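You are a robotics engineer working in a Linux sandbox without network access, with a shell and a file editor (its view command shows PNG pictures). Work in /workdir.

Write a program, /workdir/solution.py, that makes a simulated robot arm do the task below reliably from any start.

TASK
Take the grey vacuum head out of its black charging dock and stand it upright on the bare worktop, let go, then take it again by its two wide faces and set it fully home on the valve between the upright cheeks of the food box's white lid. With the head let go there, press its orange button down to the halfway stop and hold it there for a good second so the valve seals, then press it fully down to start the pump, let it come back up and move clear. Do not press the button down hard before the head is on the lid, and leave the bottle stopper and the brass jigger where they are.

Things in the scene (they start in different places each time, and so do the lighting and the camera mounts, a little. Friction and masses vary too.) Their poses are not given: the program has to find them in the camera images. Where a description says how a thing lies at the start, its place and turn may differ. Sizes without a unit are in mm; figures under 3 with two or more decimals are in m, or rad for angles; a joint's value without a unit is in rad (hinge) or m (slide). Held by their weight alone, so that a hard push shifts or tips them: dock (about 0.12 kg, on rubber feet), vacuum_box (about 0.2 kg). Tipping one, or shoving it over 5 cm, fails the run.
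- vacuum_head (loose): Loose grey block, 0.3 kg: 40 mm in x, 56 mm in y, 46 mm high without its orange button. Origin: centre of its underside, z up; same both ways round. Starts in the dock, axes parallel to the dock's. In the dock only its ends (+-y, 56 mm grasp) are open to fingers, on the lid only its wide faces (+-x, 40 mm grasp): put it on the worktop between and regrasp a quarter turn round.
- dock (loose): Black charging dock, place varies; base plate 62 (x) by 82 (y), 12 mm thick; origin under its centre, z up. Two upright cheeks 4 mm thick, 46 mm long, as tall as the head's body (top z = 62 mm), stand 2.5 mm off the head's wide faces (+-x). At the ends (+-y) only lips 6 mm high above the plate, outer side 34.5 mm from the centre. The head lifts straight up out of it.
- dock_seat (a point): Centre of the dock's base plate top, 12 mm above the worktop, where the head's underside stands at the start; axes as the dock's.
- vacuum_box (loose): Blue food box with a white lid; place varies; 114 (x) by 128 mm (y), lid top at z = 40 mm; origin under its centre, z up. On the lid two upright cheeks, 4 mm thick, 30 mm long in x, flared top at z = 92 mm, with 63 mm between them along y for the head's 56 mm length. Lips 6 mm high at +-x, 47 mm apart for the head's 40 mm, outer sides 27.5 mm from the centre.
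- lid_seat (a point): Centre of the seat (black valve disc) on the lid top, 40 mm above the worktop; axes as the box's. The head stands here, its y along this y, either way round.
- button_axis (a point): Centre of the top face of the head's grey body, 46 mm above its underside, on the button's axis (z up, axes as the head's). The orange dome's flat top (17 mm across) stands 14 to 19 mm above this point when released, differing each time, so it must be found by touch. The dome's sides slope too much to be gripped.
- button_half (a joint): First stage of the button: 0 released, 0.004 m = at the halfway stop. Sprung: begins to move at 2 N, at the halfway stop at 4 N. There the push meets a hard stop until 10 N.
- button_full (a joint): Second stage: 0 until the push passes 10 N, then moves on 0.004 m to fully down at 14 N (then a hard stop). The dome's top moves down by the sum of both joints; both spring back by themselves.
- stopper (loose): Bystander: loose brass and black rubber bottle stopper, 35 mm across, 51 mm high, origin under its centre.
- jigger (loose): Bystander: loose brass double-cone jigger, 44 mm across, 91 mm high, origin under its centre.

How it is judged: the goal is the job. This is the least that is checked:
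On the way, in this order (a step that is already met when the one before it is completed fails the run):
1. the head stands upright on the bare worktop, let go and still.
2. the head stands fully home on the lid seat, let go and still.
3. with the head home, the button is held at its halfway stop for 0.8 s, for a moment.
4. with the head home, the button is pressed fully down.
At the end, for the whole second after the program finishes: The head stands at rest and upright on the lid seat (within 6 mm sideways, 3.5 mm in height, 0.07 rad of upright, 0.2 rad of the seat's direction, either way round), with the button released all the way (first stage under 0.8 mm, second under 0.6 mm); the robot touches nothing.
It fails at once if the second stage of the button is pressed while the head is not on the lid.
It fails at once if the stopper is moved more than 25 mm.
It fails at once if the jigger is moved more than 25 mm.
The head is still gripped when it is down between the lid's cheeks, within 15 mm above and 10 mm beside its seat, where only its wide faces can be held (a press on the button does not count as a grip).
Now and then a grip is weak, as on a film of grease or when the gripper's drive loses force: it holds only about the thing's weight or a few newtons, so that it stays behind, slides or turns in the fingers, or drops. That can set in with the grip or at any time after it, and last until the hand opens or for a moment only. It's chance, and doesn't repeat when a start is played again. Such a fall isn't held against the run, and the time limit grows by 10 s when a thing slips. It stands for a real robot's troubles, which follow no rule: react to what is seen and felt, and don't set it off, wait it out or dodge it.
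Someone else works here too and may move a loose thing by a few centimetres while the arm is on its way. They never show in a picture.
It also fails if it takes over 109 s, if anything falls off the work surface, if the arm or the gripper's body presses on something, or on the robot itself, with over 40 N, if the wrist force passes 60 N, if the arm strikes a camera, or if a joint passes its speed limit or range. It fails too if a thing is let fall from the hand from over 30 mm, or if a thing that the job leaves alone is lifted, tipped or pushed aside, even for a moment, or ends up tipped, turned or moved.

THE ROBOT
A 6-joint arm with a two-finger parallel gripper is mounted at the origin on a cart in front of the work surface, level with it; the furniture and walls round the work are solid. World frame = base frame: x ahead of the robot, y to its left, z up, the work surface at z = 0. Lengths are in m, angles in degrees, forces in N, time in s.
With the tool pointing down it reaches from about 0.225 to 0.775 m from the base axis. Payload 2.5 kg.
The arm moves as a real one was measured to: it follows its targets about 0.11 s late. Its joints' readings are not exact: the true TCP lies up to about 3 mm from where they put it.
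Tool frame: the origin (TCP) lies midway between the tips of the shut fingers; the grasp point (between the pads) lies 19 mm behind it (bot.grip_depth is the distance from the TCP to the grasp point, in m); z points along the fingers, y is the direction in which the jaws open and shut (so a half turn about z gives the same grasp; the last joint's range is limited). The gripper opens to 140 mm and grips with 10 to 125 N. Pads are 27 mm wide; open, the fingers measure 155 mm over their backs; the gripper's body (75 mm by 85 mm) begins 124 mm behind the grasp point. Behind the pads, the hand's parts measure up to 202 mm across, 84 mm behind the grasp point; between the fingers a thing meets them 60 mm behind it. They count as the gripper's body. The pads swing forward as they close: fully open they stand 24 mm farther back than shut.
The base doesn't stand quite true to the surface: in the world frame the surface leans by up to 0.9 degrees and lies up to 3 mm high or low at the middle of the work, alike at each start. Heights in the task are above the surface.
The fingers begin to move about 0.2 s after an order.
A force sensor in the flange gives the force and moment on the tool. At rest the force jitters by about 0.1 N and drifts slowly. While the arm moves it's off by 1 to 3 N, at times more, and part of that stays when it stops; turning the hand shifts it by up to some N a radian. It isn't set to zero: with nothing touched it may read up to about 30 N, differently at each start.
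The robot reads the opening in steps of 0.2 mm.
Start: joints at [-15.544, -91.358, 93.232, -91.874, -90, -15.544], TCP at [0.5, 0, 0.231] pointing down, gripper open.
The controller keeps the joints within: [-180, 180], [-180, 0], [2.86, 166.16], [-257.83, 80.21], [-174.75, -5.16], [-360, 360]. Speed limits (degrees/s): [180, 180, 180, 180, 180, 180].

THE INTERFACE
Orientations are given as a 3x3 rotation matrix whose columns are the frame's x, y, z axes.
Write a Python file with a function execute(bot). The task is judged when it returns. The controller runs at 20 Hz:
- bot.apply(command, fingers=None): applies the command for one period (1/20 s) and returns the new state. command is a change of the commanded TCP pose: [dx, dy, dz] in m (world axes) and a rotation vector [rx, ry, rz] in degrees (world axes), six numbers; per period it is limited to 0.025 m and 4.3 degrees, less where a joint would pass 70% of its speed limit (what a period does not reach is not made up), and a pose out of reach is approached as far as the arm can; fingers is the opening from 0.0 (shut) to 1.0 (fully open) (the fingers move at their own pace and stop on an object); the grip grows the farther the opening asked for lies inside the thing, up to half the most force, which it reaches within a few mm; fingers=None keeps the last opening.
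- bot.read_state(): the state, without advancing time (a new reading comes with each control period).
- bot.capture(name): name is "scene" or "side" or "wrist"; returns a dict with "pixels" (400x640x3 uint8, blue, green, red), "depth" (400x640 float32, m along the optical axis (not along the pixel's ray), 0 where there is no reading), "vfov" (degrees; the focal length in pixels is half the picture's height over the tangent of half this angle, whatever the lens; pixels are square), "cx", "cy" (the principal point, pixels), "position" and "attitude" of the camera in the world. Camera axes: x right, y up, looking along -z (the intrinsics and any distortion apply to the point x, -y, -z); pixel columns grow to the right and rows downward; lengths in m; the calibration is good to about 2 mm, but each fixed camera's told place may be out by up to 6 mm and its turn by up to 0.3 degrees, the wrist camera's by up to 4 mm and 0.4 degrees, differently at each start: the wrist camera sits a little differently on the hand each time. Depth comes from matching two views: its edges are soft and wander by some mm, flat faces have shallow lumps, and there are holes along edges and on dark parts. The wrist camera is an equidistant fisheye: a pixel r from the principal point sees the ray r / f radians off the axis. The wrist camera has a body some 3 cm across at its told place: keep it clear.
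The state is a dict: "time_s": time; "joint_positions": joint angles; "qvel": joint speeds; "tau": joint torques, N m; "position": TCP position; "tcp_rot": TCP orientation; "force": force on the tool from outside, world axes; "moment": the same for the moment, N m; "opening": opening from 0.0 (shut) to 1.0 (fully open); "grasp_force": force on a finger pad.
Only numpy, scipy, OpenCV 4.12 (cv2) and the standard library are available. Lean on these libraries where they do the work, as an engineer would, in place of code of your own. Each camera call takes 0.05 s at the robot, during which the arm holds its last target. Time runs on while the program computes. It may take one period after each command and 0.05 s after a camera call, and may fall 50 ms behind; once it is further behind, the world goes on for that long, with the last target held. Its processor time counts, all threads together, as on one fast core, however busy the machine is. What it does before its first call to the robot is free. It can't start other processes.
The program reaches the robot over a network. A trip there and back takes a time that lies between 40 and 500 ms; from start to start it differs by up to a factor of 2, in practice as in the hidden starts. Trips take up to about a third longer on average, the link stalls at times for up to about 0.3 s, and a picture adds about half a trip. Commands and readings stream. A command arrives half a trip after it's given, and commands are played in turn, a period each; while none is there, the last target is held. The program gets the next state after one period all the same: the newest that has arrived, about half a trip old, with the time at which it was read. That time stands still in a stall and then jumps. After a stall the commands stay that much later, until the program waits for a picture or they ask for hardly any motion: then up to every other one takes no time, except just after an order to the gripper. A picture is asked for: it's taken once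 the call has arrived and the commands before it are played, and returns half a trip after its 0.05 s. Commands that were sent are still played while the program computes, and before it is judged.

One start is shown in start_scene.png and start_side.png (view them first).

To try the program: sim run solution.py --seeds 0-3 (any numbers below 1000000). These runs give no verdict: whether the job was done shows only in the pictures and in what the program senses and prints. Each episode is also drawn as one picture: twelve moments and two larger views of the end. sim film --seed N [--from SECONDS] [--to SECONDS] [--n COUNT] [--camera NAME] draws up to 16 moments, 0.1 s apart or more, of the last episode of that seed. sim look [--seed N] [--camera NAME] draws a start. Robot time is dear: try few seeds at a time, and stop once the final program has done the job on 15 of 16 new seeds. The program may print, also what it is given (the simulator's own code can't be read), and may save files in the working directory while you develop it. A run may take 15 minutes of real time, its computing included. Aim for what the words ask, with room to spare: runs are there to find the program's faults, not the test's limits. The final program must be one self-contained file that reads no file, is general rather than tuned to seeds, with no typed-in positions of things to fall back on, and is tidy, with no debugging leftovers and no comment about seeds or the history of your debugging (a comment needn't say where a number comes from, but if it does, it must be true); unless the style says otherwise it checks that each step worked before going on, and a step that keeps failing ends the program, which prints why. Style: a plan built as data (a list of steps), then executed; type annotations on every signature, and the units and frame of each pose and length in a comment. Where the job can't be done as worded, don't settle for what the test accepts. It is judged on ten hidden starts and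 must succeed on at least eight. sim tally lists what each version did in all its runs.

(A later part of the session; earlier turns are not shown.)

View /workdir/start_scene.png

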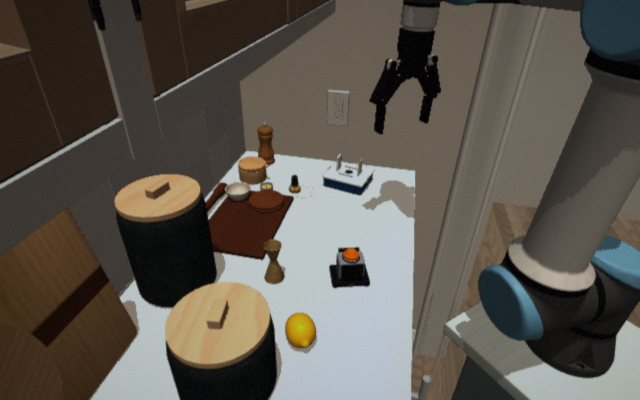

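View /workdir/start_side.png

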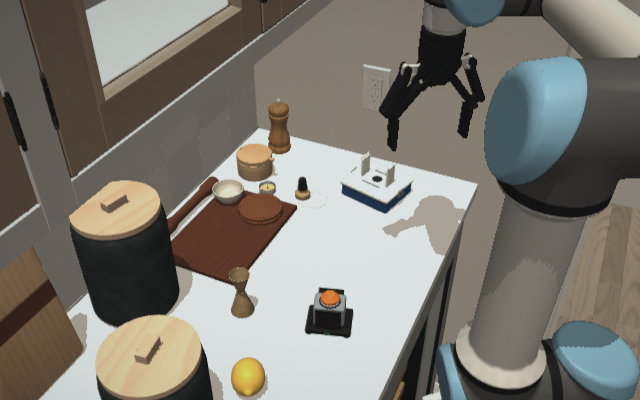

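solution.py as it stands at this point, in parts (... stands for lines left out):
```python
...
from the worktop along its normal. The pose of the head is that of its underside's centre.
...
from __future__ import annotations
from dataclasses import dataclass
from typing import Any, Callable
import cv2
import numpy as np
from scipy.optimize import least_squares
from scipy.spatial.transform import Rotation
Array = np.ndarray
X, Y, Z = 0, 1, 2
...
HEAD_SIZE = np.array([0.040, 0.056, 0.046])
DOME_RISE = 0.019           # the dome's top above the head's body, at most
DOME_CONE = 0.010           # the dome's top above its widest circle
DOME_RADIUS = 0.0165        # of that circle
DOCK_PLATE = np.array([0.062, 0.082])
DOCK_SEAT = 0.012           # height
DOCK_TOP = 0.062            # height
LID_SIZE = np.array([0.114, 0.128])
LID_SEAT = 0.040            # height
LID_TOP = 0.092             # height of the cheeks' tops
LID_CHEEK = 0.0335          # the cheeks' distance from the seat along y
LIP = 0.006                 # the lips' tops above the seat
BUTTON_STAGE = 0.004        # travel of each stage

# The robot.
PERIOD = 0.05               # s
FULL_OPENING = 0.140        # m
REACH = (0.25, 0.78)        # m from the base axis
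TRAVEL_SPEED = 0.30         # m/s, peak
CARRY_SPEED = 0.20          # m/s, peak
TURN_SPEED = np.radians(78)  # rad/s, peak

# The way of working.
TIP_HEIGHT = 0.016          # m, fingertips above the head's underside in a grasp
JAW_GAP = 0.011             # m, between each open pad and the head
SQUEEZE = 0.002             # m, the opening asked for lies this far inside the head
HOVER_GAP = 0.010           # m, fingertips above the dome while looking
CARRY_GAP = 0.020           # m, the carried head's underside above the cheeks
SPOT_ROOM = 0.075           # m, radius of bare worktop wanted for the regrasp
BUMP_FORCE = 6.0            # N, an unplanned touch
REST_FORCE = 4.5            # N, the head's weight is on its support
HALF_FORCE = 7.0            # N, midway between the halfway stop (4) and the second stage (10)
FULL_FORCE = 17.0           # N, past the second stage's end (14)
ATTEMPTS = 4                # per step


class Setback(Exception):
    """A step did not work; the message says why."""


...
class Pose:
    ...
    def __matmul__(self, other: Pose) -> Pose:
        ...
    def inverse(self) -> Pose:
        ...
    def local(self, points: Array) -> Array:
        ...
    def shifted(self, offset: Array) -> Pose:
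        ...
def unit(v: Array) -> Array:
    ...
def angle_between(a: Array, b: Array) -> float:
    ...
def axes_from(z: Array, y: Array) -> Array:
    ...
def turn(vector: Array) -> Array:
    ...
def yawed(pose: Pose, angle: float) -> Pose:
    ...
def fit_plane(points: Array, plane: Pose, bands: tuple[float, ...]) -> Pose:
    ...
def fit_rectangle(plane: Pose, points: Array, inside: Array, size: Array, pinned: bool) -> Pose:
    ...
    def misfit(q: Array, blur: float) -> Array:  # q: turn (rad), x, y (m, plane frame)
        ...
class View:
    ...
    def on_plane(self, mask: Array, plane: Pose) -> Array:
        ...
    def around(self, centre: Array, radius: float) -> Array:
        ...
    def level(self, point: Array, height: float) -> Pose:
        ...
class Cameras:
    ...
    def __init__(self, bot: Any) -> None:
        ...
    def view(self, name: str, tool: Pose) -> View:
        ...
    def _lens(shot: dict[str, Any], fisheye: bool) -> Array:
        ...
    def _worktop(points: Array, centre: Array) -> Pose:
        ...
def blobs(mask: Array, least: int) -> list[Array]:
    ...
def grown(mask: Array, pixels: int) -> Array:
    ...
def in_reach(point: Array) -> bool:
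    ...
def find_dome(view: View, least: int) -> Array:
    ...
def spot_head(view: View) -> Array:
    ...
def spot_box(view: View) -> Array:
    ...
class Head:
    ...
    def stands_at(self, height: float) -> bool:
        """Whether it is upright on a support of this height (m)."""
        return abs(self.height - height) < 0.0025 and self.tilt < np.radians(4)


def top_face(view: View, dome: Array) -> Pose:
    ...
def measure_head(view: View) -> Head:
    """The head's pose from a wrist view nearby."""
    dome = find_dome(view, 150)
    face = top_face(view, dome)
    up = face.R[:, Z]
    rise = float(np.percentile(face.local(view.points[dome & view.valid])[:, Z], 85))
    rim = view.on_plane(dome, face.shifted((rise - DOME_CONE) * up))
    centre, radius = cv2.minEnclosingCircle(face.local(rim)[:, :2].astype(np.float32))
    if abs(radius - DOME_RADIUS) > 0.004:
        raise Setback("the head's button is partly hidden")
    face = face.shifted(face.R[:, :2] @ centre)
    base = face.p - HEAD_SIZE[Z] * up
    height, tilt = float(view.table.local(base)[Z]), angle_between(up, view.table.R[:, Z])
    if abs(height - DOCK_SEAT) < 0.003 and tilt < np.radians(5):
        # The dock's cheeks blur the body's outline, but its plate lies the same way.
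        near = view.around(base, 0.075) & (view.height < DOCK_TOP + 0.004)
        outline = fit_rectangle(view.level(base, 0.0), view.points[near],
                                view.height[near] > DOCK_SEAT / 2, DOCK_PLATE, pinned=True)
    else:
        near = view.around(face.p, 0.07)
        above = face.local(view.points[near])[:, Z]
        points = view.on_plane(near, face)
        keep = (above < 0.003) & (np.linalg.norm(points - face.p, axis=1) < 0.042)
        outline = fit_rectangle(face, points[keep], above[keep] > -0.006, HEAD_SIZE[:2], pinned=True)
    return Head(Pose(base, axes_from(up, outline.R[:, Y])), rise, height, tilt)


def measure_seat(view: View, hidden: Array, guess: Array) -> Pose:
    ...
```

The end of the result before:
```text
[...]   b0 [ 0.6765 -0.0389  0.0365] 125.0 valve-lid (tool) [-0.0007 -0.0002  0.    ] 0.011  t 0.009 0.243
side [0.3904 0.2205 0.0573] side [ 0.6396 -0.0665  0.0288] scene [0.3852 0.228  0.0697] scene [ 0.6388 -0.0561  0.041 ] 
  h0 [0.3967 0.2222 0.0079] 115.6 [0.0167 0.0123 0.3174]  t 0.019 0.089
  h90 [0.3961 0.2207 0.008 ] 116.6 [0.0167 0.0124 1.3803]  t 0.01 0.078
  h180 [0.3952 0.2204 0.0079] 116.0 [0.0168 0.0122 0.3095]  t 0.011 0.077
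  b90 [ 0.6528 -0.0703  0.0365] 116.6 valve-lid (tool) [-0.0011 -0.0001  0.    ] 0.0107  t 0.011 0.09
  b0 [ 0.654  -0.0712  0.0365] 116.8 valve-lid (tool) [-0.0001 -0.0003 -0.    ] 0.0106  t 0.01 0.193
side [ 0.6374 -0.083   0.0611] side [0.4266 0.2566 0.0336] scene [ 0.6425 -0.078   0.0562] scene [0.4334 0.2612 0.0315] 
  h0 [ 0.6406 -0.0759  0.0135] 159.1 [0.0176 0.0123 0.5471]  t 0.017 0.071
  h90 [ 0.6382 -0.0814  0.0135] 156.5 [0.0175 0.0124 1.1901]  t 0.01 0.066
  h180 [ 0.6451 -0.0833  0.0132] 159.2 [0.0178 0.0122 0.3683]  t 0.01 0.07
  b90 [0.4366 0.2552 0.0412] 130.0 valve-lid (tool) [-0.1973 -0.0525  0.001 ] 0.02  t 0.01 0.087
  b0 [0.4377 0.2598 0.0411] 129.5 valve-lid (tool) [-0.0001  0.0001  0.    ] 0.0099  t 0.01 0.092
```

```bash
cd /workdir; python3 - <<'E'
s=open('solution.py').read()
old=s[s.index("    face = face.shifted(face.R[:, :2] @ centre)"):s.index("        # The dock's cheeks blur")]
new='''    face = face.shifted(face.R[:, :2] @ centre)
    tilt = angle_between(up, view.table.R[:, Z])
    docked = abs(view.table.local(face.p)[Z] - HEAD_SIZE[Z] - DOCK_SEAT) < 0.003 and tilt < UPRIGHT
    if docked or tilt < np.radians(1.5):    # less than the depth's lumps can tell
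        up, tilt = view.table.R[:, Z], 0.0
    base = face.p - HEAD_SIZE[Z] * up
    height = float(view.table.local(base)[Z])
    if docked:
'''
s=s.replace(old,new).replace("self.tilt < np.radians(4)","self.tilt < UPRIGHT").replace("ATTEMPTS = 4 ","UPRIGHT = np.radians(3.5)   # rad, most tilt of a head that stands\nATTEMPTS = 4 ")
s+='''

class Floor:
    """A grid over the work that tells where the worktop was last seen bare."""
    CELL = 0.008    # m
    SIDE = 250      # cells; the base is at the grid's centre

    def __init__(self) -> None:
        self.bare = np.zeros((self.SIDE, self.SIDE), np.uint8)
        line = (np.arange(self.SIDE) - self.SIDE / 2 + 0.5) * self.CELL
        self.centres = np.dstack(np.meshgrid(line, line, indexing="ij"))    # m

    def _cells(self, points: Array) -> tuple[Array, ...]:
        index = np.floor(points[..., :2] / self.CELL + self.SIDE / 2).astype(int)
        return tuple(np.clip(index, 0, self.SIDE - 1).T)

    def update(self, view: View, hidden: Array) -> None:
        seen = view.around(view.eye, 0.35) & ~hidden
        self.bare[self._cells(view.points[seen & (np.abs(view.height) < 0.004)])] = 1
        self.bare[self._cells(view.points[seen & (view.height > 0.007)])] = 0

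    def _room(self) -> Array:
        return cv2.distanceTransform(self.bare, cv2.DIST_L2, 5) * self.CELL

    def room_at(self, point: Array) -> float:
        """The radius (m) of bare worktop round a point."""
        return float(self._room()[self._cells(point)])

    def spot_near(self, point: Array) -> Array:
        """The place (m, x and y) nearest to a point that has room for the regrasp."""
        distance = np.linalg.norm(self.centres - point[:2], axis=2)
        distance[self._room() < SPOT_ROOM] = np.inf
        spot = self.centres.reshape(-1, 2)[np.argmin(distance)]
        if np.isinf(distance.min()) or not in_reach(spot):
            raise Setback("no bare place on the worktop is in sight")
        return spot


# ---------------------------------------------------------------- moving

class Arm:
    """Streams poses of the TCP to the robot. Its readings arrive late."""

    def __init__(self, bot: Any) -> None:
        self.bot = bot
        self.state: dict[str, Any] = bot.read_state()
        self.target = Pose(self.state["position"], self.state["tcp_rot"])   # last commanded
        self.held_width: float | None = None    # m, of the thing between the pads

    @property
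    def opening(self) -> float:
        """Between the pads (m)."""
        return self.state["opening"] * FULL_OPENING

    def tick(self, pose: Pose, opening: float | None = None) -> None:
        """Command a pose, and perhaps an opening (m), for one period."""
        spin = Rotation.from_matrix(pose.R @ self.target.R.T).as_rotvec(degrees=True)
        fingers = None if opening is None else opening / FULL_OPENING
        self.state = self.bot.apply([*(pose.p - self.target.p), *spin], fingers)
        self.target = pose
        if self.held_width is not None and self.opening < self.held_width - SQUEEZE / 2:
            self.held_width = None
            raise Setback("the head slipped out of the fingers")

    def wait(self, seconds: float) -> Array:
        """Hold still while the robot's clock runs on; gives the mean force (N)."""
        end, forces = self.state["time_s"] + seconds, []
        while not forces or self.state["time_s"] < end:
            self.tick(self.target)
            forces.append(self.state["force"])
        return np.mean(forces, axis=0)

    def settle(self) -> None:
        """Wait until the readings show the arm at rest at its target."""
        for _ in range(40):
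            self.tick(self.target)
            if (np.linalg.norm(self.state["position"] - self.target.p) < 0.0004
                    and np.abs(self.state["qvel"]).max() < 0.6):
                return
        self.target = Pose(self.state["position"], self.state["tcp_rot"])

    def move(self, goal: Pose, opening: float | None = None) -> None:
        """Go to a pose along a straight line, with a smooth start and stop."""
        start = self.target
        shift, spin = goal.p - start.p, Rotation.from_matrix(goal.R @ start.R.T).as_rotvec()
        speed = TRAVEL_SPEED if self.held_width is None else CARRY_SPEED
        distance = float(np.linalg.norm(shift))
        seconds = max(np.pi / 2 * max(distance / speed, np.linalg.norm(spin) / TURN_SPEED),
                      np.pi * np.sqrt(distance / (2 * ACCELERATION)))
        count = int(seconds / PERIOD) + 1
        for share in 0.5 - 0.5 * np.cos(np.pi * np.arange(1, count + 1) / count):
            self.tick(Pose(start.p + share * shift, turn(share * spin) @ start.R), opening)
            opening = None

    def feel(self, goal: Array, speed: float, lead: float, zero: Array, limit: float) -> bool:
        """Go straight to a point (m) unless the force differs from zero by the limit (N).

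        The command never runs more than the lead (m) ahead of the newest reading, which
        bounds the overshoot however late that reading is. Tells whether it touched.
        """
        way = unit(goal - self.target.p)
        deadline = self.state["time_s"] + 15.0
        while self.state["time_s"] < deadline:
            if np.linalg.norm(self.state["force"] - zero) > limit:
                return True
            left = (goal - self.target.p) @ way
            ahead = (self.target.p - self.state["position"]) @ way
            if left < 1e-6 and ahead < 0.0004:
                return False
            step = max(0.0, min(speed * PERIOD, left, (lead - ahead) / 3))
            self.tick(self.target.shifted(step * way))
        raise Setback("the arm does not get on")

    def yield_to_touch(self) -> None:
        """Take back what was commanded beyond the newest reading."""
        self.move(Pose(self.state["position"], self.target.R))

    def zero(self) -> Array:
        """The force reading (N) at rest."""
        self.settle()
        return self.wait(0.15)

    def set_fingers(self, opening: float) -> None:
        """Ask for an opening (m) and wait until the fingers have got there or stopped."""
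        self.held_width = None
        self.tick(self.target, opening)
        start, deadline = self.opening, self.state["time_s"] + 2.5
        while self.state["time_s"] < deadline and abs(self.opening - opening) > 0.0005:
            before = self.opening
            self.wait(0.15)
            if abs(self.opening - before) < 0.0003 and abs(self.opening - start) > 0.001:
                return


def tip_setback(opening: float) -> float:
    """How far (m) the fingertips stand behind the TCP at an opening (m)."""
    return 0.024 * (opening / FULL_OPENING) ** 2.4


# ---------------------------------------------------------------- the job

class Job:
    """The robot and what it knows of the scene."""

    def __init__(self, bot: Any) -> None:
        self.arm = Arm(bot)
        self.cameras = Cameras(bot)
        self.floor = Floor()
        self.table = Pose(np.zeros(3), np.eye(3))   # its xy plane is the worktop
        self.middle = np.zeros(3)                   # m, midway between dock and box
        self.button = np.zeros(3)                   # m, where the button was last seen
        self.seat = Pose(np.zeros(3), np.eye(3))    # the lid seat as last seen
        self.head: Head | None = None               # as last seen
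        self.jaw_axis = Y                           # the head's axis that the jaws close along
        self.seated_by_hand = False

    @property
    def up(self) -> Array:
        return self.table.R[:, Z]

    def at_height(self, point: Array, height: float) -> Array:
        """The point (m) at a height (m) straight above or below another."""
        return point + (height - self.table.local(point)[Z]) * self.up

    def hand_axes(self, point: Array, down: Array, jaws: Array) -> Array:
        """Tool axes at a point (m), the way round that keeps the camera off the walls."""
        inward = self.middle - point
        facing = inward if np.linalg.norm(inward[:2]) > 0.10 else self.arm.target.R[:, X]
        axes = axes_from(down, jaws)
        return axes if axes[:2, X] @ facing[:2] >= 0 else axes_from(down, -jaws)

    def viewpoint(self, point: Array, height: float) -> Pose:
        """The hand at a height (m) above a point (m), its camera toward the middle."""
        jaws = np.cross(self.up, self.middle - point)
        return Pose(self.at_height(point, height), self.hand_axes(point, -self.up, jaws))

    def hand_mask(self, view: View) -> Array:
        """The pixels of a wrist view that show the hand and what it holds."""
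        into_tool = self.arm.target.inverse()
        own = cv2.transform(view.points, np.column_stack([into_tool.R, into_tool.p]))
        x, y, z = np.abs(own[..., X]), np.abs(own[..., Y]), own[..., Z]
        mask = (y < 0.115) & (((z < 0.004) & (x < 0.022)) | ((z < -0.07) & (x < 0.06)))
        if self.arm.held_width is not None:
            mask |= (x < 0.04) & (y < 0.04) & (z < 2 * TIP_HEIGHT)
        return grown(mask & view.valid, 4)

    def look(self) -> View:
        """A wrist view with the arm at rest."""
        for _ in range(5):
            self.arm.tick(self.arm.target)
        view = self.cameras.view("wrist", self.arm.target)
        self.table = view.table
        self.floor.update(view, self.hand_mask(view))
        return view

    def see_head(self, view: View) -> Head:
        self.head = measure_head(view)
        self.button = self.head.pose.p + (HEAD_SIZE[Z] + self.head.dome) * self.head.pose.R[:, Z]
        return self.head

    def see_seat(self, view: View) -> Pose:
        self.seat = measure_seat(view, self.hand_mask(view), self.seat.p)
        return self.seat

    def see_grip(self, view: View) -> Pose:
        """The held head's pose in the tool frame."""
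        grip = self.arm.target.inverse() @ self.see_head(view).pose
        top = grip.p + HEAD_SIZE[Z] * grip.R[:, Z]
        if abs(top[Y]) > 0.006 or abs(top[X]) > 0.04 or top[Z] > 0.004:
            raise Setback("the head is not between the fingers")
        # The pads square the head's faces more truly than the picture shows them.
        jaws = np.array([0.0, 1.0, 0.0])
        up = unit(grip.R[:, Z] * [1.0, 0.0, 1.0])
        axes = axes_from(up, jaws if self.jaw_axis == Y else np.cross(up, jaws))
        return Pose(top - HEAD_SIZE[Z] * up, axes)

    def from_afar(self, spot: Callable[[View], Array]) -> Array:
        """Find a thing (m) with whichever fixed camera sees it."""
        try:
            return spot(self.cameras.view("side", self.arm.target))
        except Setback:
            return spot(self.cameras.view("scene", self.arm.target))

    def rise_to(self, height: float) -> None:
        """Take the TCP straight up to a height (m), if it is lower."""
        tool = self.arm.target
        if self.table.local(tool.p)[Z] < height:
            self.arm.move(Pose(self.at_height(tool.p, height), tool.R))

    def descend(self, goal: Array, what: str) -> Array:
        """Go down to a point (m) where nothing should be in the way; gives the force's zero (N)."""
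        zero = self.arm.zero()
        if self.arm.feel(goal, 0.05, 0.015, zero, BUMP_FORCE):
            self.arm.move(Pose(self.arm.state["position"] + 0.005 * self.up, self.arm.target.R))
            raise Setback(f"something was in the way of {what}")
        return zero

    def let_go(self) -> None:
        """Open the fingers and lift them clear of the button."""
        self.arm.set_fingers(HEAD_SIZE[self.jaw_axis] + 2 * JAW_GAP)
        clear = HEAD_SIZE[Z] + DOME_RISE + HOVER_GAP - TIP_HEIGHT
        self.arm.move(self.arm.target.shifted(-clear * self.arm.target.R[:, Z]))

    def is_home(self, head: Head) -> bool:
        """Whether the head stands on the lid seat, within its lips."""
        aside = np.linalg.norm(self.seat.local(head.pose.p)[:2])
        aligned = abs(head.pose.R[:, Y] @ self.seat.R[:, Y]) > np.cos(0.17)
        return bool(head.stands_at(LID_SEAT) and aside < 0.0055 and aligned)


def survey(job: Job) -> None:
    """Find the head and the box roughly, then the lid seat from above."""
    job.look()
    job.button, box = job.from_afar(spot_head), job.from_afar(spot_box)
    job.middle = (job.button + box) / 2
    job.seat = Pose(box, np.eye(3))
    job.arm.move(job.viewpoint(box, LOOK_HEIGHT), HEAD_SIZE[Y] + 2 * JAW_GAP)
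    job.see_seat(job.look())


def calibrate(job: Job) -> None:
    """Find the wrist camera's mounting error, which turns with the hand as the scene does not."""
    above = job.viewpoint(job.button, LOOK_HEIGHT)
    tools = sorted((yawed(above, a) for a in np.radians([-50, 50])),
                   key=lambda tool: angle_between(tool.R[:, X], job.arm.target.R[:, X]))
    eyes, normals, heads = [], [], []
    for tool in tools:
        job.arm.move(tool)
        view = job.look()
        heads.append(job.see_head(view).pose.p)
        eyes.append(view.eye)
        normals.append(view.table.R[:, Z])
    change = (tools[0].R - tools[1].R)[:, :2]
    tip = np.linalg.lstsq(change, np.cross(normals[0], normals[1]), rcond=None)[0]
    heads = [eye + turn(tool.R[:, :2] @ tip) @ (head - eye)
             for eye, tool, head in zip(eyes, tools, heads)]
    shift = np.linalg.lstsq(change, heads[1] - heads[0], rcond=None)[0]
    if np.linalg.norm(shift) > 0.008 or np.linalg.norm(tip) > np.radians(1.0):
        raise Setback("the head moved between the two views")
    job.cameras.mount_turn[:2] += tip
    job.cameras.mount_shift[:2] += shift


def grasp_pose(job: Job, head: Head, axis: int) -> Pose:
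    """The TCP's pose for gripping the head across one of its axes."""
    up = head.pose.R[:, Z]
    tips = head.pose.p + (TIP_HEIGHT - tip_setback(HEAD_SIZE[axis])) * up
    return Pose(tips, job.hand_axes(tips, -up, head.pose.R[:, axis]))


def take(job: Job, axis: int) -> None:
    """Grip the head across one of its axes and lift it clear."""
    arm, width = job.arm, HEAD_SIZE[axis]
    job.jaw_axis = axis
    reach_in = HEAD_SIZE[Z] + DOME_RISE + HOVER_GAP - TIP_HEIGHT
    grasp = grasp_pose(job, job.head, axis)
    for _ in range(ATTEMPTS):
        arm.move(grasp.shifted(-reach_in * grasp.R[:, Z]), width + 2 * JAW_GAP)
        aimed, grasp = grasp, grasp_pose(job, job.see_head(job.look()), axis)
        if np.linalg.norm(grasp.p - aimed.p) < 0.008 and angle_between(
                grasp.R[:, Y], aimed.R[:, Y]) < np.radians(10):
            break
    else:
        raise Setback("the head keeps moving")
    arm.move(grasp.shifted(-reach_in * grasp.R[:, Z]))
    job.descend(grasp.p, "the fingers")
    if np.linalg.norm(grasp_pose(job, job.see_head(job.look()), axis).p - grasp.p) > 0.005:
        raise Setback("the head is not between the fingers")
    arm.set_fingers(width - SQUEEZE)
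    if abs(arm.opening - width) > 0.002 or arm.state["grasp_force"] < 8.0:
        arm.set_fingers(width + 2 * JAW_GAP)
        raise Setback("the grip did not take")
    arm.held_width = arm.opening


def take_by_ends(job: Job) -> None:
    take(job, Y)
    job.rise_to(DOCK_TOP + CARRY_GAP + TIP_HEIGHT)
    job.see_grip(job.look())


def take_by_wide_faces(job: Job) -> None:
    take(job, X)
    job.rise_to(LID_TOP + CARRY_GAP + TIP_HEIGHT)
    job.see_grip(job.look())


def set_down(job: Job, tool: Pose, lip: float) -> None:
    """Lower the held head until it rests, about at a pose of the TCP, past a lip (m high)."""
    arm = job.arm
    job.descend(tool.p + (lip + 0.003) * job.up, "the head")
    if not arm.feel(tool.p - 0.004 * job.up, 0.008, 0.001, arm.zero(), REST_FORCE):
        raise Setback("the head met no support")
    arm.yield_to_touch()
    if (arm.target.p - tool.p) @ job.up > 0.003:
        raise Setback("the head came to rest too high")


def stand_on_worktop(job: Job) -> None:
    """Carry the head to a bare place, stand it there and let go."""
    arm = job.arm
    for _ in range(ATTEMPTS):
        spot = job.at_height(np.append(job.floor.spot_near(job.middle), 0.0), 0.0)
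        arm.move(Pose(job.at_height(spot, job.table.local(arm.target.p)[Z]), arm.target.R))
        grip = job.see_grip(job.look())
        if job.floor.room_at(spot) > SPOT_ROOM - 0.015:
            break
    else:
        raise Setback("the worktop does not stay bare")
    upright = axes_from(job.up, (arm.target @ grip).R[:, Y])
    tool = Pose(job.at_height(spot, 0.0), upright) @ grip.inverse()
    arm.move(Pose(job.at_height(tool.p, job.table.local(arm.target.p)[Z]), tool.R))
    set_down(job, tool, 0.0)
    job.let_go()
    if not job.see_head(job.look()).stands_at(0.0):
        raise Setback("the head does not stand on the worktop")


def seat_pose(job: Job, grip: Pose) -> Pose:
    """The TCP's pose that puts the held head on the lid seat."""
    camera_side = job.hand_axes(job.seat.p, -job.up, job.seat.R[:, X])[:, X]
    ways = [yawed(job.seat, a) @ grip.inverse() for a in (0.0, np.pi)]
    return max(ways, key=lambda tool: tool.R[:, X] @ camera_side)


def seat_on_lid(job: Job) -> None:
    """Carry the head over the lid, lower it home between the cheeks and let go."""
    arm = job.arm
    above = LID_TOP - LID_SEAT + CARRY_GAP
    tool = seat_pose(job, job.see_grip(job.look()))
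    for _ in range(ATTEMPTS):
        arm.move(tool.shifted(above * job.up))
        view = job.look()
        grip = job.see_grip(view)
        job.see_seat(view)
        aimed, tool = tool, seat_pose(job, grip)
        if np.linalg.norm(tool.p - aimed.p) < 0.008 and angle_between(
                tool.R[:, Y], aimed.R[:, Y]) < np.radians(8):
            break
    else:
        raise Setback("the box keeps moving")
    arm.move(tool.shifted(above * job.up))
    set_down(job, tool, LIP)
    job.seated_by_hand = True
    job.let_go()
    check_home(job)


def check_home(job: Job) -> Head:
    view = job.look()
    head = job.see_head(view)
    job.see_seat(view)
    if not job.is_home(head):
        raise Setback("the head is not home on the lid")
    return head


def press_button(job: Job) -> None:
    """With the shut fingers: press to the halfway stop, hold, press fully, let go."""
    arm = job.arm
    arm.set_fingers(0.0)
    arm.move(Pose(job.button + 0.007 * job.up, arm.target.R))
    zero = arm.zero()
    if not arm.feel(job.button - 0.008 * job.up, 0.008, 0.002, zero, 1.3):
        raise Setback("the fingers did not find the button")
    arm.feel(job.button - 0.020 * job.up, 0.002, 0.0005, zero, 6.0)
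    arm.yield_to_touch()
    arm.wait(1.5)
    arm.feel(job.button - 0.025 * job.up, 0.004, 0.0007, zero, FULL_FORCE)
    arm.yield_to_touch()
    arm.wait(0.5)


def move_clear(job: Job) -> None:
    job.rise_to(LOOK_HEIGHT)
    job.arm.set_fingers(0.06)
    check_home(job)


def execute(bot: Any) -> None:
    job = Job(bot)
    for f in (survey, calibrate, take_by_ends, stand_on_worktop, take_by_wide_faces, seat_on_lid, press_button, move_clear):
        print(f.__name__, job.arm.state["time_s"])
        try:
            f(job)
        except Setback as e:
            print(e)
            return
'''
s=s.replace("TURN_SPEED =","ACCELERATION = 0.8          # m/s^2, peak\nTURN_SPEED =").replace("CARRY_GAP = ","LOOK_HEIGHT = 0.125         # m, of the TCP for a first look from above\nCARRY_GAP = ",1)
open('solution.py','w').write(s)
E
cat > wrap.txt <<'E'


# ---- recorder (development only)
import pickle as _pk
_execute = execute
class _Rec:
    def __init__(s, bot):
        s.b=bot; s.grip_depth=bot.grip_depth; s.log=[]; s.caps=[]; s.p=bot.read_state()['position'].copy(); s.f=1.0
    def read_state(s): return s.b.read_state()
    def apply(s,c,f=None):
        st=s.b.apply(c,f); s.p=s.p+np.array(c[:3]); s.f=s.f if f is None else f
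        s.log.append((st,s.p,s.f)); return st
    def capture(s,n):
        c=s.b.capture(n); s.caps.append((n,c,s.b.read_state())); return c
def _spy(cls,name,fmt):
    g=getattr(cls,name)
    def w(self,*a):
        r=g(self,*a)
        if VERBOSE: print('    %5.1f'%self.arm.state['time_s'],name,fmt(self,r))
        return r
    setattr(cls,name,w)
def _yaw(R): return round(float(np.degrees(np.arctan2(R[1,0],R[0,0]))%180),1)
VERBOSE=True
np.set_printoptions(suppress=True,precision=1,linewidth=160)
_spy(Job,'see_head',lambda j,h:(f'{h.pose.p*1e3} yaw {_yaw(h.pose.R)} h {h.height*1e3:.1f} tilt {np.degrees(h.tilt):.1f} dome {h.dome*1e3:.1f}'))
_spy(Job,'see_seat',lambda j,s:f'{s.p*1e3} yaw {_yaw(s.R)}')
_spy(Job,'see_grip',lambda j,s:f'{s.p*1e3} tilt {np.degrees(np.arctan2(s.R[0,2],-s.R[2,2])):.1f} open {j.arm.opening*1e3:.1f} F {j.arm.state["grasp_force"]:.1f}')
def execute(bot):
    r=_Rec(bot); tag=int(abs(bot.read_state()['force'][0])*1000)
    try: _execute(r)
    finally:
        print('rec',tag); _pk.dump(dict(log=r.log,caps=r.caps),open(f'data/r_{tag}.pkl','wb'))
E
cat solution.py wrap.txt > dev.py; sim run dev.py --seeds 1-2
```

```text
seed 1: ran (77.43 s, 1.2 s of it while the program computed)
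  peaks (forces smoothed over 0.04 s; joint_speed as a share of its limit): {'wrist_N': 15.62, 'joint_speed': 0.5}
  printed:
    survey 0.0
          2.8 see_seat [441.9 258.5  41.2] yaw 129.9
    calibrate 2.8417
          6.2 see_head [644.6 -83.5  13.5] yaw 158.4 h 12.4 tilt 0.0 dome 17.6
          8.8 see_head [638.8 -80.4  13.3] yaw 157.8 h 12.2 tilt 0.0 dome 17.7
    take_by_ends 8.8333
         11.2 see_head [642.6 -79.9  13. ] yaw 157.9 h 12.2 tilt 0.0 dome 17.8
         14.6 see_head [642.9 -79.3  12.8] yaw 158.5 h 12.3 tilt 0.0 dome 17.6
         16.5 see_head [641.5 -79.6  84.4] yaw 159.8 h 83.6 tilt 0.0 dome 17.6
         16.5 see_grip [ 0.6  0.4 14.1] tilt 0.0 open 54.9 F 28.5
    stand_on_worktop 16.5417
         18.8 see_head [530.5  84.3  83.9] yaw 160.2 h 83.2 tilt 0.0 dome 17.7
         18.8 see_grip [ 0.8  0.3 14. ] tilt 0.0 open 54.9 F 28.5
         25.8 see_head [531.9  83.6   0.3] yaw 158.3 h -0.3 tilt 0.0 dome 17.9
    take_by_wide_faces 25.8
         28.3 see_head [532.9  83.8   0.3] yaw 157.2 h -0.2 tilt 0.0 dome 17.9
         31.7 see_head [533.4  84.1   0.1] yaw 159.0 h -0.2 tilt 0.0 dome 17.7
         34.0 see_head [532.   83.5 112.8] yaw 156.9 h 112.0 tilt 0.0 dome 17.6
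         34.0 see_grip [ 0.3  0.2 15.4] tilt 0.0 open 39.0 F 27.7
    seat_on_lid 33.9833
         34.7 see_head [532.   83.6 112.9] yaw 158.2 h 112.0 tilt 0.0 dome 17.6
         34.7 see_grip [ 0.4  0.1 15.4] tilt 0.0 open 39.0 F 27.7
         38.3 see_head [440.6 258.2 113.1] yaw 129.3 h 112.1 tilt 0.0 dome 17.7
         38.3 see_grip [ 0.8  0.3 15.4] tilt -0.1 open 39.0 F 27.6
         38.3 see_seat [439.3 256.1  40.9] yaw 130.1
         47.4 see_head [439.5 256.1  40.4] yaw 130.6 h 39.5 tilt 0.0 dome 17.8
         47.4 see_seat [438.7 255.7  40.9] yaw 129.7
    press_button 47.4167
    the arm does not get on
    rec 1236
seed 2: ran (77.53 s, 1.16 s of it while the program computed)
  peaks (forces smoothed over 0.04 s; joint_speed as a share of its limit): {'wrist_N': 16.67, 'joint_speed': 0.43}; upsets: ['vacuum_box was moved 19 mm at 2.9 s']
  printed:
    survey 0.0
          4.2 see_seat [676.6 -14.6  39.8] yaw 110.3
    calibrate 4.2333
          7.6 see_head [358.4 255.3  10.3] yaw 121.5 h 12.1 tilt 0.0 dome 18.9
         10.3 see_head [356.7 251.7  10.6] yaw 121.4 h 12.4 tilt 0.0 dome 18.5
    take_by_ends 10.275
         12.3 see_head [359.1 252.9  10.7] yaw 120.9 h 12.5 tilt 0.0 dome 18.6
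         15.8 see_head [358.5 252.9  10.4] yaw 121.5 h 12.4 tilt 0.0 dome 18.6
         17.9 see_head [358.4 252.   81.7] yaw 122.4 h 83.5 tilt 0.0 dome 18.7
         17.9 see_grip [ 0.6  0.2 14.3] tilt 0.0 open 55.1 F 29.2
    stand_on_worktop 17.8833
         20.0 see_head [499.  131.2  82.7] yaw 119.1 h 83.8 tilt 0.0 dome 18.8
         20.0 see_grip [ 0.3  0.4 14.4] tilt -0.0 open 55.1 F 29.2
         27.2 see_head [499.6 131.7  -1.4] yaw 121.6 h -0.2 tilt 0.0 dome 18.9
    take_by_wide_faces 27.1917
         29.7 see_head [499.4 131.7  -1.4] yaw 121.8 h -0.1 tilt 0.0 dome 18.8
         33.5 see_head [499.4 132.3  -1.5] yaw 121.8 h -0.1 tilt 0.0 dome 18.8
         35.8 see_head [498.2 131.3 111.2] yaw 122.3 h 112.3 tilt 0.0 dome 18.7
         35.8 see_grip [-0.   0.  15.4] tilt 0.0 open 39.0 F 28.0
    seat_on_lid 35.7917
         36.4 see_head [498.1 131.4 111.3] yaw 121.0 h 112.3 tilt 0.0 dome 18.7
         36.4 see_grip [ 0.   0.1 15.3] tilt 0.0 open 39.0 F 28.0
         39.0 see_head [675.7 -14.9 111.6] yaw 110.4 h 111.7 tilt 0.0 dome 18.6
         39.0 see_grip [ 0.2  0.2 15.5] tilt -0.1 open 39.0 F 28.0
         39.0 see_seat [674.6 -14.8  39.9] yaw 109.5
         47.9 see_head [674.7 -15.   39.7] yaw 108.5 h 39.9 tilt 0.0 dome 18.8
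         47.9 see_seat [674.  -15.2  39.8] yaw 109.2
    press_button 47.8833
    the arm does not get on
    rec 386
seed 1 drawn, picture: /workdir/pics/film_9_1.png
seed 2 drawn, picture: /workdir/pics/film_9_2.png
2 run
```

```bash
cd /workdir; cat > lg.py <<'E'
import pickle,sys,numpy as np
d=pickle.load(open(f'data/r_{sys.argv[1]}.pkl','rb')); a,b,n=float(sys.argv[2]),float(sys.argv[3]),int(sys.argv[4])
L=[x for x in d['log'] if a<=x[0]['time_s']<=b]; f0=L[0][0]['force']
for s,p,f in L[::n]: print('%.2f z %.2f cmd %.2f  F %5.1f %5.1f %5.1f  op %.1f/%.1f g %.1f'%(s['time_s'],s['position'][2]*1e3,p[2]*1e3,*(s['force']-f0),s['opening']*140,f*140,s['grasp_force']))
E
python3 lg.py 1236 48.5 64 4; echo; python3 lg.py 1236 19 25.3 3; echo;  python3 lg.py 386 39.5 47 4
```

```text
48.52 z 114.49 cmd 114.49  F   0.0   0.0   0.0  op 0.0/0.0 g 0.0
48.72 z 114.48 cmd 112.03  F  -0.3  -0.5  -0.3  op 0.0/0.0 g 0.0
48.89 z 114.25 cmd 111.20  F  -0.2  -0.5   0.1  op 0.0/0.0 g 0.0
49.10 z 111.35 cmd 111.20  F  -0.3  -0.5   0.2  op 0.0/0.0 g 0.0
49.31 z 111.21 cmd 110.80  F  -0.1  -0.5  -0.0  op 0.0/0.0 g 0.0
49.50 z 111.20 cmd 109.56  F  -0.1  -0.4   0.2  op 0.0/0.0 g 0.0
49.72 z 109.99 cmd 108.89  F  -0.2  -0.6   0.5  op 0.0/0.0 g 0.0
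49.92 z 109.24 cmd 107.85  F  -0.1  -0.8   0.7  op 0.0/0.0 g 0.0
50.11 z 108.31 cmd 107.05  F  -0.4  -0.5   0.4  op 0.0/0.0 g 0.0
50.32 z 107.41 cmd 106.08  F  -0.6  -0.1   0.3  op 0.0/0.0 g 0.0
50.52 z 106.50 cmd 105.21  F  -0.6  -0.5   1.0  op 0.0/0.0 g 0.0
50.70 z 105.67 cmd 104.97  F  -0.2  -0.6   1.1  op 0.0/0.0 g 0.0
50.90 z 105.01 cmd 104.77  F   0.2  -0.4   0.6  op 0.0/0.0 g 0.0
51.11 z 104.91 cmd 104.53  F  -0.1  -0.3   0.5  op 0.0/0.0 g 0.0
51.29 z 104.64 cmd 104.32  F   0.1  -0.0   0.1  op 0.0/0.0 g 0.0
51.52 z 104.43 cmd 104.09  F  -0.5  -0.3   0.4  op 0.0/0.0 g 0.0
51.72 z 104.20 cmd 103.88  F  -0.2  -0.2  -0.0  op 0.0/0.0 g 0.0
51.92 z 103.97 cmd 103.65  F  -0.2   0.0   0.5  op 0.0/0.0 g 0.0
52.11 z 103.76 cmd 103.42  F  -0.2  -0.4  -0.3  op 0.0/0.0 g 0.0
52.31 z 103.54 cmd 103.21  F  -0.3  -0.3   0.1  op 0.0/0.0 g 0.0
52.51 z 103.30 cmd 102.98  F  -0.7  -0.2   0.0  op 0.0/0.0 g 0.0
52.70 z 103.09 cmd 102.75  F  -0.4  -0.1   0.2  op 0.0/0.0 g 0.0
52.91 z 102.86 cmd 102.53  F  -0.4   0.0  -0.1  op 0.0/0.0 g 0.0
53.08 z 102.66 cmd 102.30  F  -0.5   0.1   0.2  op 0.0/0.0 g 0.0
53.32 z 102.41 cmd 102.08  F  -0.6  -0.0   0.5  op 0.0/0.0 g 0.0
53.50 z 102.21 cmd 101.86  F  -0.7   0.1  -0.1  op 0.0/0.0 g 0.0
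53.70 z 101.98 cmd 101.65  F  -0.6  -0.0   0.3  op 0.0/0.0 g 0.0
53.90 z 101.86 cmd 101.48  F  -1.6  -0.4   2.0  op 0.0/0.0 g 0.9
54.11 z 101.66 cmd 101.30  F  -1.5  -0.5   2.1  op 0.0/0.0 g 1.0
54.31 z 101.48 cmd 101.11  F  -1.8  -0.3   2.2  op 0.0/0.0 g 1.0
54.49 z 101.32 cmd 100.94  F  -1.9  -0.4   2.0  op 0.0/0.0 g 1.1
54.68 z 101.15 cmd 100.77  F  -1.3  -0.4   1.7  op 0.0/0.0 g 1.1
54.91 z 100.95 cmd 100.59  F  -1.3  -0.2   2.1  op 0.0/0.0 g 1.2
55.12 z 100.77 cmd 100.41  F  -1.5  -0.2   2.0  op 0.0/0.0 g 1.2
55.31 z 100.61 cmd 100.24  F  -1.7   0.3   1.8  op 0.0/0.0 g 1.3
55.52 z 100.43 cmd 100.07  F  -1.2   0.3   2.2  op 0.0/0.0 g 1.3
55.72 z 100.27 cmd 99.91  F  -1.6   0.0   1.9  op 0.0/0.0 g 1.3
55.91 z 100.12 cmd 99.75  F  -1.7   0.2   2.2  op 0.0/0.0 g 1.4
56.11 z 99.96 cmd 99.58  F  -1.3   0.1   2.4  op 0.0/0.0 g 1.4
56.31 z 99.81 cmd 99.43  F  -1.7   0.6   2.5  op 0.0/0.0 g 1.5
56.52 z 99.64 cmd 99.27  F  -1.3   0.2   2.6  op 0.0/0.0 g 1.5
56.72 z 99.49 cmd 99.11  F  -1.6   0.4   2.6  op 0.0/0.0 g 1.5
56.91 z 99.35 cmd 98.97  F  -1.5   0.1   2.7  op 0.0/0.0 g 1.6
57.09 z 99.22 cmd 98.81  F  -1.6   0.3   2.6  op 0.0/0.0 g 1.6
57.31 z 99.06 cmd 98.67  F  -1.6   0.3   2.6  op 0.0/0.0 g 1.6
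57.51 z 98.93 cmd 98.52  F  -1.5   0.4   2.9  op 0.0/0.0 g 1.7
57.71 z 98.78 cmd 98.38  F  -1.3   0.7   3.0  op 0.0/0.0 g 1.7
57.91 z 98.63 cmd 98.24  F  -1.7   0.7   3.1  op 0.0/0.0 g 1.7
58.07 z 98.52 cmd 98.10  F  -1.7   0.6   3.3  op 0.0/0.0 g 1.8
58.31 z 98.36 cmd 97.96  F  -1.8   0.7   3.1  op 0.0/0.0 g 1.8
58.52 z 98.23 cmd 97.83  F  -1.8   0.7   3.6  op 0.0/0.0 g 1.8
58.70 z 98.10 cmd 97.70  F  -1.6   0.3   3.4  op 0.0/0.0 g 1.9
58.91 z 97.97 cmd 97.57  F  -1.6   0.5   3.4  op 0.0/0.0 g 1.9
59.11 z 97.86 cmd 97.44  F  -2.0  -0.1   3.8  op 0.0/0.0 g 2.3
59.31 z 97.82 cmd 97.37  F  -2.5  -0.2   5.4  op 0.0/0.0 g 3.1
59.49 z 97.80 cmd 97.82  F  -3.0  -0.3   6.7  op 0.0/0.0 g 3.6
59.70 z 97.89 cmd 97.82  F  -2.0   0.1   3.1  op 0.0/0.0 g 1.9
59.91 z 98.00 cmd 97.82  F  -2.0  -0.2   3.0  op 0.0/0.0 g 1.9
60.10 z 98.00 cmd 97.82  F  -2.1  -0.2   2.8  op 0.0/0.0 g 1.9
60.31 z 97.99 cmd 97.82  F  -2.5  -0.3   2.4  op 0.0/0.0 g 1.9
60.51 z 98.00 cmd 97.82  F  -2.4  -0.1   3.1  op 0.0/0.0 g 1.9
60.72 z 97.99 cmd 97.82  F  -2.2  -0.1   3.1  op 0.0/0.0 g 1.9
60.92 z 98.00 cmd 97.82  F  -2.3   0.3   2.7  op 0.0/0.0 g 1.9
61.11 z 97.99 cmd 97.45  F  -2.1   0.1   3.1  op 0.0/0.0 g 1.9
61.29 z 97.85 cmd 97.30  F  -2.8  -0.3   4.5  op 0.0/0.0 g 2.6
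61.52 z 97.79 cmd 97.16  F  -2.9  -0.7   6.7  op 0.0/0.0 g 3.7
61.71 z 97.74 cmd 97.08  F  -3.1  -0.5   8.1  op 0.0/0.0 g 4.5
61.92 z 97.70 cmd 97.04  F  -3.5  -0.4   9.0  op 0.0/0.0 g 4.8
62.10 z 97.66 cmd 96.99  F  -3.5  -0.6   9.0  op 0.0/0.0 g 4.8
62.32 z 97.61 cmd 96.95  F  -3.4  -0.7   9.1  op 0.0/0.0 g 4.8
62.48 z 97.57 cmd 96.90  F  -3.4  -0.7   8.8  op 0.0/0.0 g 4.9
62.72 z 97.53 cmd 96.85  F  -3.3  -0.7   9.3  op 0.0/0.0 g 4.9
62.90 z 97.48 cmd 96.82  F  -3.2  -0.9   9.3  op 0.0/0.0 g 4.9
63.11 z 97.43 cmd 96.77  F  -3.2  -0.9   8.9  op 0.0/0.0 g 4.9
63.28 z 97.41 cmd 96.74  F  -3.1  -0.6   8.9  op 0.0/0.0 g 4.9
63.52 z 97.36 cmd 96.69  F  -3.1  -1.2   9.0  op 0.0/0.0 g 5.0
63.70 z 97.33 cmd 96.65  F  -3.0  -0.9   9.5  op 0.0/0.0 g 5.0
63.90 z 97.29 cmd 96.62  F  -2.9  -0.5   9.2  op 0.0/0.0 g 5.0

19.27 z 97.67 cmd 97.94  F   0.0   0.0   0.0  op 54.9/54.0 g 28.5
19.43 z 97.67 cmd 97.94  F   0.2   0.4   0.1  op 54.9/54.0 g 28.5
19.56 z 97.68 cmd 97.94  F   0.1   0.2  -0.1  op 54.9/54.0 g 28.5
19.72 z 97.66 cmd 97.94  F  -0.3   0.6   0.1  op 54.9/54.0 g 28.5
19.85 z 97.67 cmd 95.44  F  -0.1   0.4   0.0  op 54.9/54.0 g 28.5
20.02 z 97.66 cmd 87.94  F  -0.2   0.6  -0.3  op 54.9/54.0 g 28.5
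20.18 z 93.93 cmd 83.74  F  -0.4   1.5   0.7  op 54.9/54.0 g 28.5
20.32 z 87.56 cmd 78.91  F  -0.1   1.4  -1.0  op 54.9/54.0 g 28.5
20.47 z 83.01 cmd 73.04  F   0.4   0.9  -0.3  op 54.9/54.0 g 28.5
20.62 z 78.02 cmd 68.18  F  -0.4   0.4   0.1  op 54.9/54.0 g 28.5
20.75 z 73.02 cmd 62.85  F  -0.6   0.8   0.1  op 54.9/54.0 g 28.5
20.91 z 67.80 cmd 57.76  F  -0.6   1.1  -0.6  op 54.9/54.0 g 28.5
21.07 z 62.52 cmd 52.82  F  -0.1   0.9   0.4  op 54.9/54.0 g 28.5
21.21 z 57.67 cmd 47.72  F   0.5   1.0  -0.3  op 54.9/54.0 g 28.5
21.37 z 52.40 cmd 42.70  F   0.0   1.3   0.2  op 54.9/54.0 g 28.5
21.52 z 47.06 cmd 37.66  F   0.2   1.5   0.3  op 54.9/54.0 g 28.5
21.66 z 42.57 cmd 32.54  F  -0.3   1.4   0.2  op 54.9/54.0 g 28.5
21.82 z 36.93 cmd 27.36  F   0.1   1.8   0.7  op 54.9/54.0 g 28.5
21.97 z 32.15 cmd 22.28  F  -0.8   1.2  -0.6  op 54.9/54.0 g 28.5
22.10 z 27.53 cmd 17.73  F   0.1   1.8   0.4  op 54.9/54.0 g 28.5
22.26 z 22.16 cmd 17.73  F   0.6   1.5   0.3  op 54.9/54.0 g 28.5
22.41 z 18.06 cmd 17.73  F  -0.2   1.5  -0.2  op 54.9/54.0 g 28.5
22.57 z 17.49 cmd 17.73  F  -0.3   1.6   0.3  op 54.9/54.0 g 28.5
22.71 z 17.47 cmd 17.73  F  -0.2   1.6   0.2  op 54.9/54.0 g 28.5
22.85 z 17.47 cmd 16.86  F  -0.1   1.2   0.1  op 54.9/54.0 g 28.5
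22.99 z 17.39 cmd 16.59  F  -0.3   1.5   0.5  op 54.9/54.0 g 28.5
23.17 z 16.63 cmd 16.19  F  -0.2   1.5   0.6  op 54.9/54.0 g 28.5
23.31 z 16.34 cmd 15.69  F  -0.1   1.3   0.4  op 54.9/54.0 g 28.5
23.47 z 15.91 cmd 15.36  F  -0.1   1.7   0.7  op 54.9/54.0 g 28.5
23.60 z 15.49 cmd 14.92  F   0.0   1.8   0.4  op 54.9/54.0 g 28.5
23.77 z 15.06 cmd 14.51  F   0.1   1.8   0.4  op 54.9/54.0 g 28.5
23.92 z 14.66 cmd 14.08  F   0.1   1.3   0.1  op 54.9/54.0 g 28.5
24.07 z 14.23 cmd 13.66  F   0.3   1.5  -0.1  op 54.9/54.0 g 28.5
24.23 z 13.83 cmd 13.25  F  -1.7   1.7   3.9  op 54.9/54.0 g 28.8
24.36 z 13.76 cmd 13.80  F  -5.2   1.5  10.8  op 54.9/54.0 g 29.4
24.52 z 13.71 cmd 13.80  F  -8.4   2.0  16.8  op 54.9/78.0 g 30.0
24.68 z 13.81 cmd 13.80  F  -1.2   1.6   4.0  op 54.9/78.0 g 28.9
24.82 z 13.79 cmd 13.80  F  -0.2   1.5   3.3  op 67.1/78.0 g 0.0
24.98 z 13.81 cmd 14.66  F  -0.2   1.5   2.9  op 78.0/78.0 g 0.0
25.12 z 13.80 cmd 26.54  F  -0.2   1.3   3.1  op 78.0/78.0 g 0.0
25.27 z 15.65 cmd 46.86  F   0.2   1.3   2.4  op 78.0/78.0 g 0.0

39.56 z 126.72 cmd 127.14  F   0.0   0.0   0.0  op 39.0/38.0 g 28.0
39.78 z 126.73 cmd 127.33  F   0.1   0.1  -0.1  op 39.0/38.0 g 28.0
39.95 z 126.91 cmd 127.33  F   0.1   0.5   0.2  op 39.0/38.0 g 28.0
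40.17 z 126.98 cmd 127.33  F   0.2  -0.1   0.1  op 39.0/38.0 g 28.0
40.38 z 126.98 cmd 122.33  F   0.4   0.4   0.2  op 39.0/38.0 g 28.0
40.58 z 126.36 cmd 114.35  F   0.1   0.2   1.1  op 39.0/38.0 g 28.0
40.77 z 117.83 cmd 109.12  F   0.6   0.3  -0.1  op 39.0/38.0 g 28.0
40.93 z 113.05 cmd 101.89  F   1.1   0.9  -0.0  op 39.0/38.0 g 28.0
41.17 z 105.50 cmd 95.86  F   0.2  -0.2   0.4  op 39.0/38.0 g 28.0
41.35 z 99.85 cmd 89.10  F   0.8   0.1   0.1  op 39.0/38.0 g 28.0
41.56 z 93.07 cmd 82.79  F   1.1  -0.5   0.3  op 39.0/38.0 g 28.0
41.77 z 86.39 cmd 76.08  F  -0.7   0.2   0.3  op 39.0/38.0 g 28.0
41.98 z 79.30 cmd 69.36  F  -0.3   0.7   0.2  op 39.0/38.0 g 28.0
42.14 z 74.00 cmd 64.34  F  -0.1  -0.2   0.8  op 39.0/38.0 g 28.0
42.38 z 66.03 cmd 64.34  F   1.4   0.2   1.0  op 39.0/38.0 g 28.0
42.57 z 64.02 cmd 64.34  F   0.9   0.1   1.1  op 39.0/38.0 g 28.0
42.76 z 64.00 cmd 63.62  F   1.0   0.2   1.0  op 39.0/38.0 g 28.0
42.98 z 63.82 cmd 63.11  F   1.0  -0.0   1.0  op 39.0/38.0 g 28.0
43.17 z 62.98 cmd 62.50  F   0.8   0.0   0.8  op 39.0/38.0 g 28.0
43.36 z 62.57 cmd 61.93  F   0.7  -0.2   0.5  op 39.0/38.0 g 28.0
43.58 z 61.86 cmd 61.33  F   0.9   0.3   0.9  op 39.0/38.0 g 28.0
43.76 z 61.40 cmd 60.76  F   1.1   0.2   1.2  op 39.0/38.0 g 28.0
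43.80 z 61.27 cmd 60.38  F   1.0   0.5   1.0  op 39.0/38.0 g 28.0
44.17 z 60.43 cmd 59.79  F   1.2   0.2   0.7  op 39.0/38.0 g 28.0
44.37 z 59.78 cmd 59.23  F   0.9   0.4   0.4  op 39.0/38.0 g 28.0
44.53 z 59.27 cmd 58.64  F   0.4  -0.1   0.7  op 39.0/38.0 g 28.0
44.76 z 58.61 cmd 58.02  F   0.7   0.4   0.8  op 39.0/38.0 g 28.0
44.97 z 58.09 cmd 57.46  F   0.3   0.4   1.0  op 39.0/38.0 g 28.0
45.18 z 57.44 cmd 56.92  F   0.4   0.3   0.7  op 39.0/38.0 g 28.0
45.38 z 56.87 cmd 56.33  F   0.1   0.5   0.8  op 39.0/38.0 g 28.0
45.49 z 56.45 cmd 55.76  F   0.5   0.5   0.4  op 39.0/38.0 g 28.0
45.73 z 55.87 cmd 55.18  F   0.7  -0.2   0.1  op 39.0/38.0 g 28.0
45.98 z 55.14 cmd 54.65  F   0.3   0.3   0.6  op 39.0/38.0 g 28.0
46.17 z 54.82 cmd 54.08  F  -0.4   0.3   3.7  op 39.0/38.0 g 28.3
46.38 z 54.72 cmd 54.76  F  -1.7   0.8   9.2  op 39.0/38.0 g 28.8
46.58 z 54.74 cmd 54.76  F  -0.5   0.6   7.7  op 39.0/62.0 g 28.8
46.78 z 54.82 cmd 54.76  F   1.8   0.2   2.8  op 39.0/62.0 g 28.3
46.98 z 54.76 cmd 54.76  F   0.8   0.4   3.0  op 61.9/62.0 g 0.0
```

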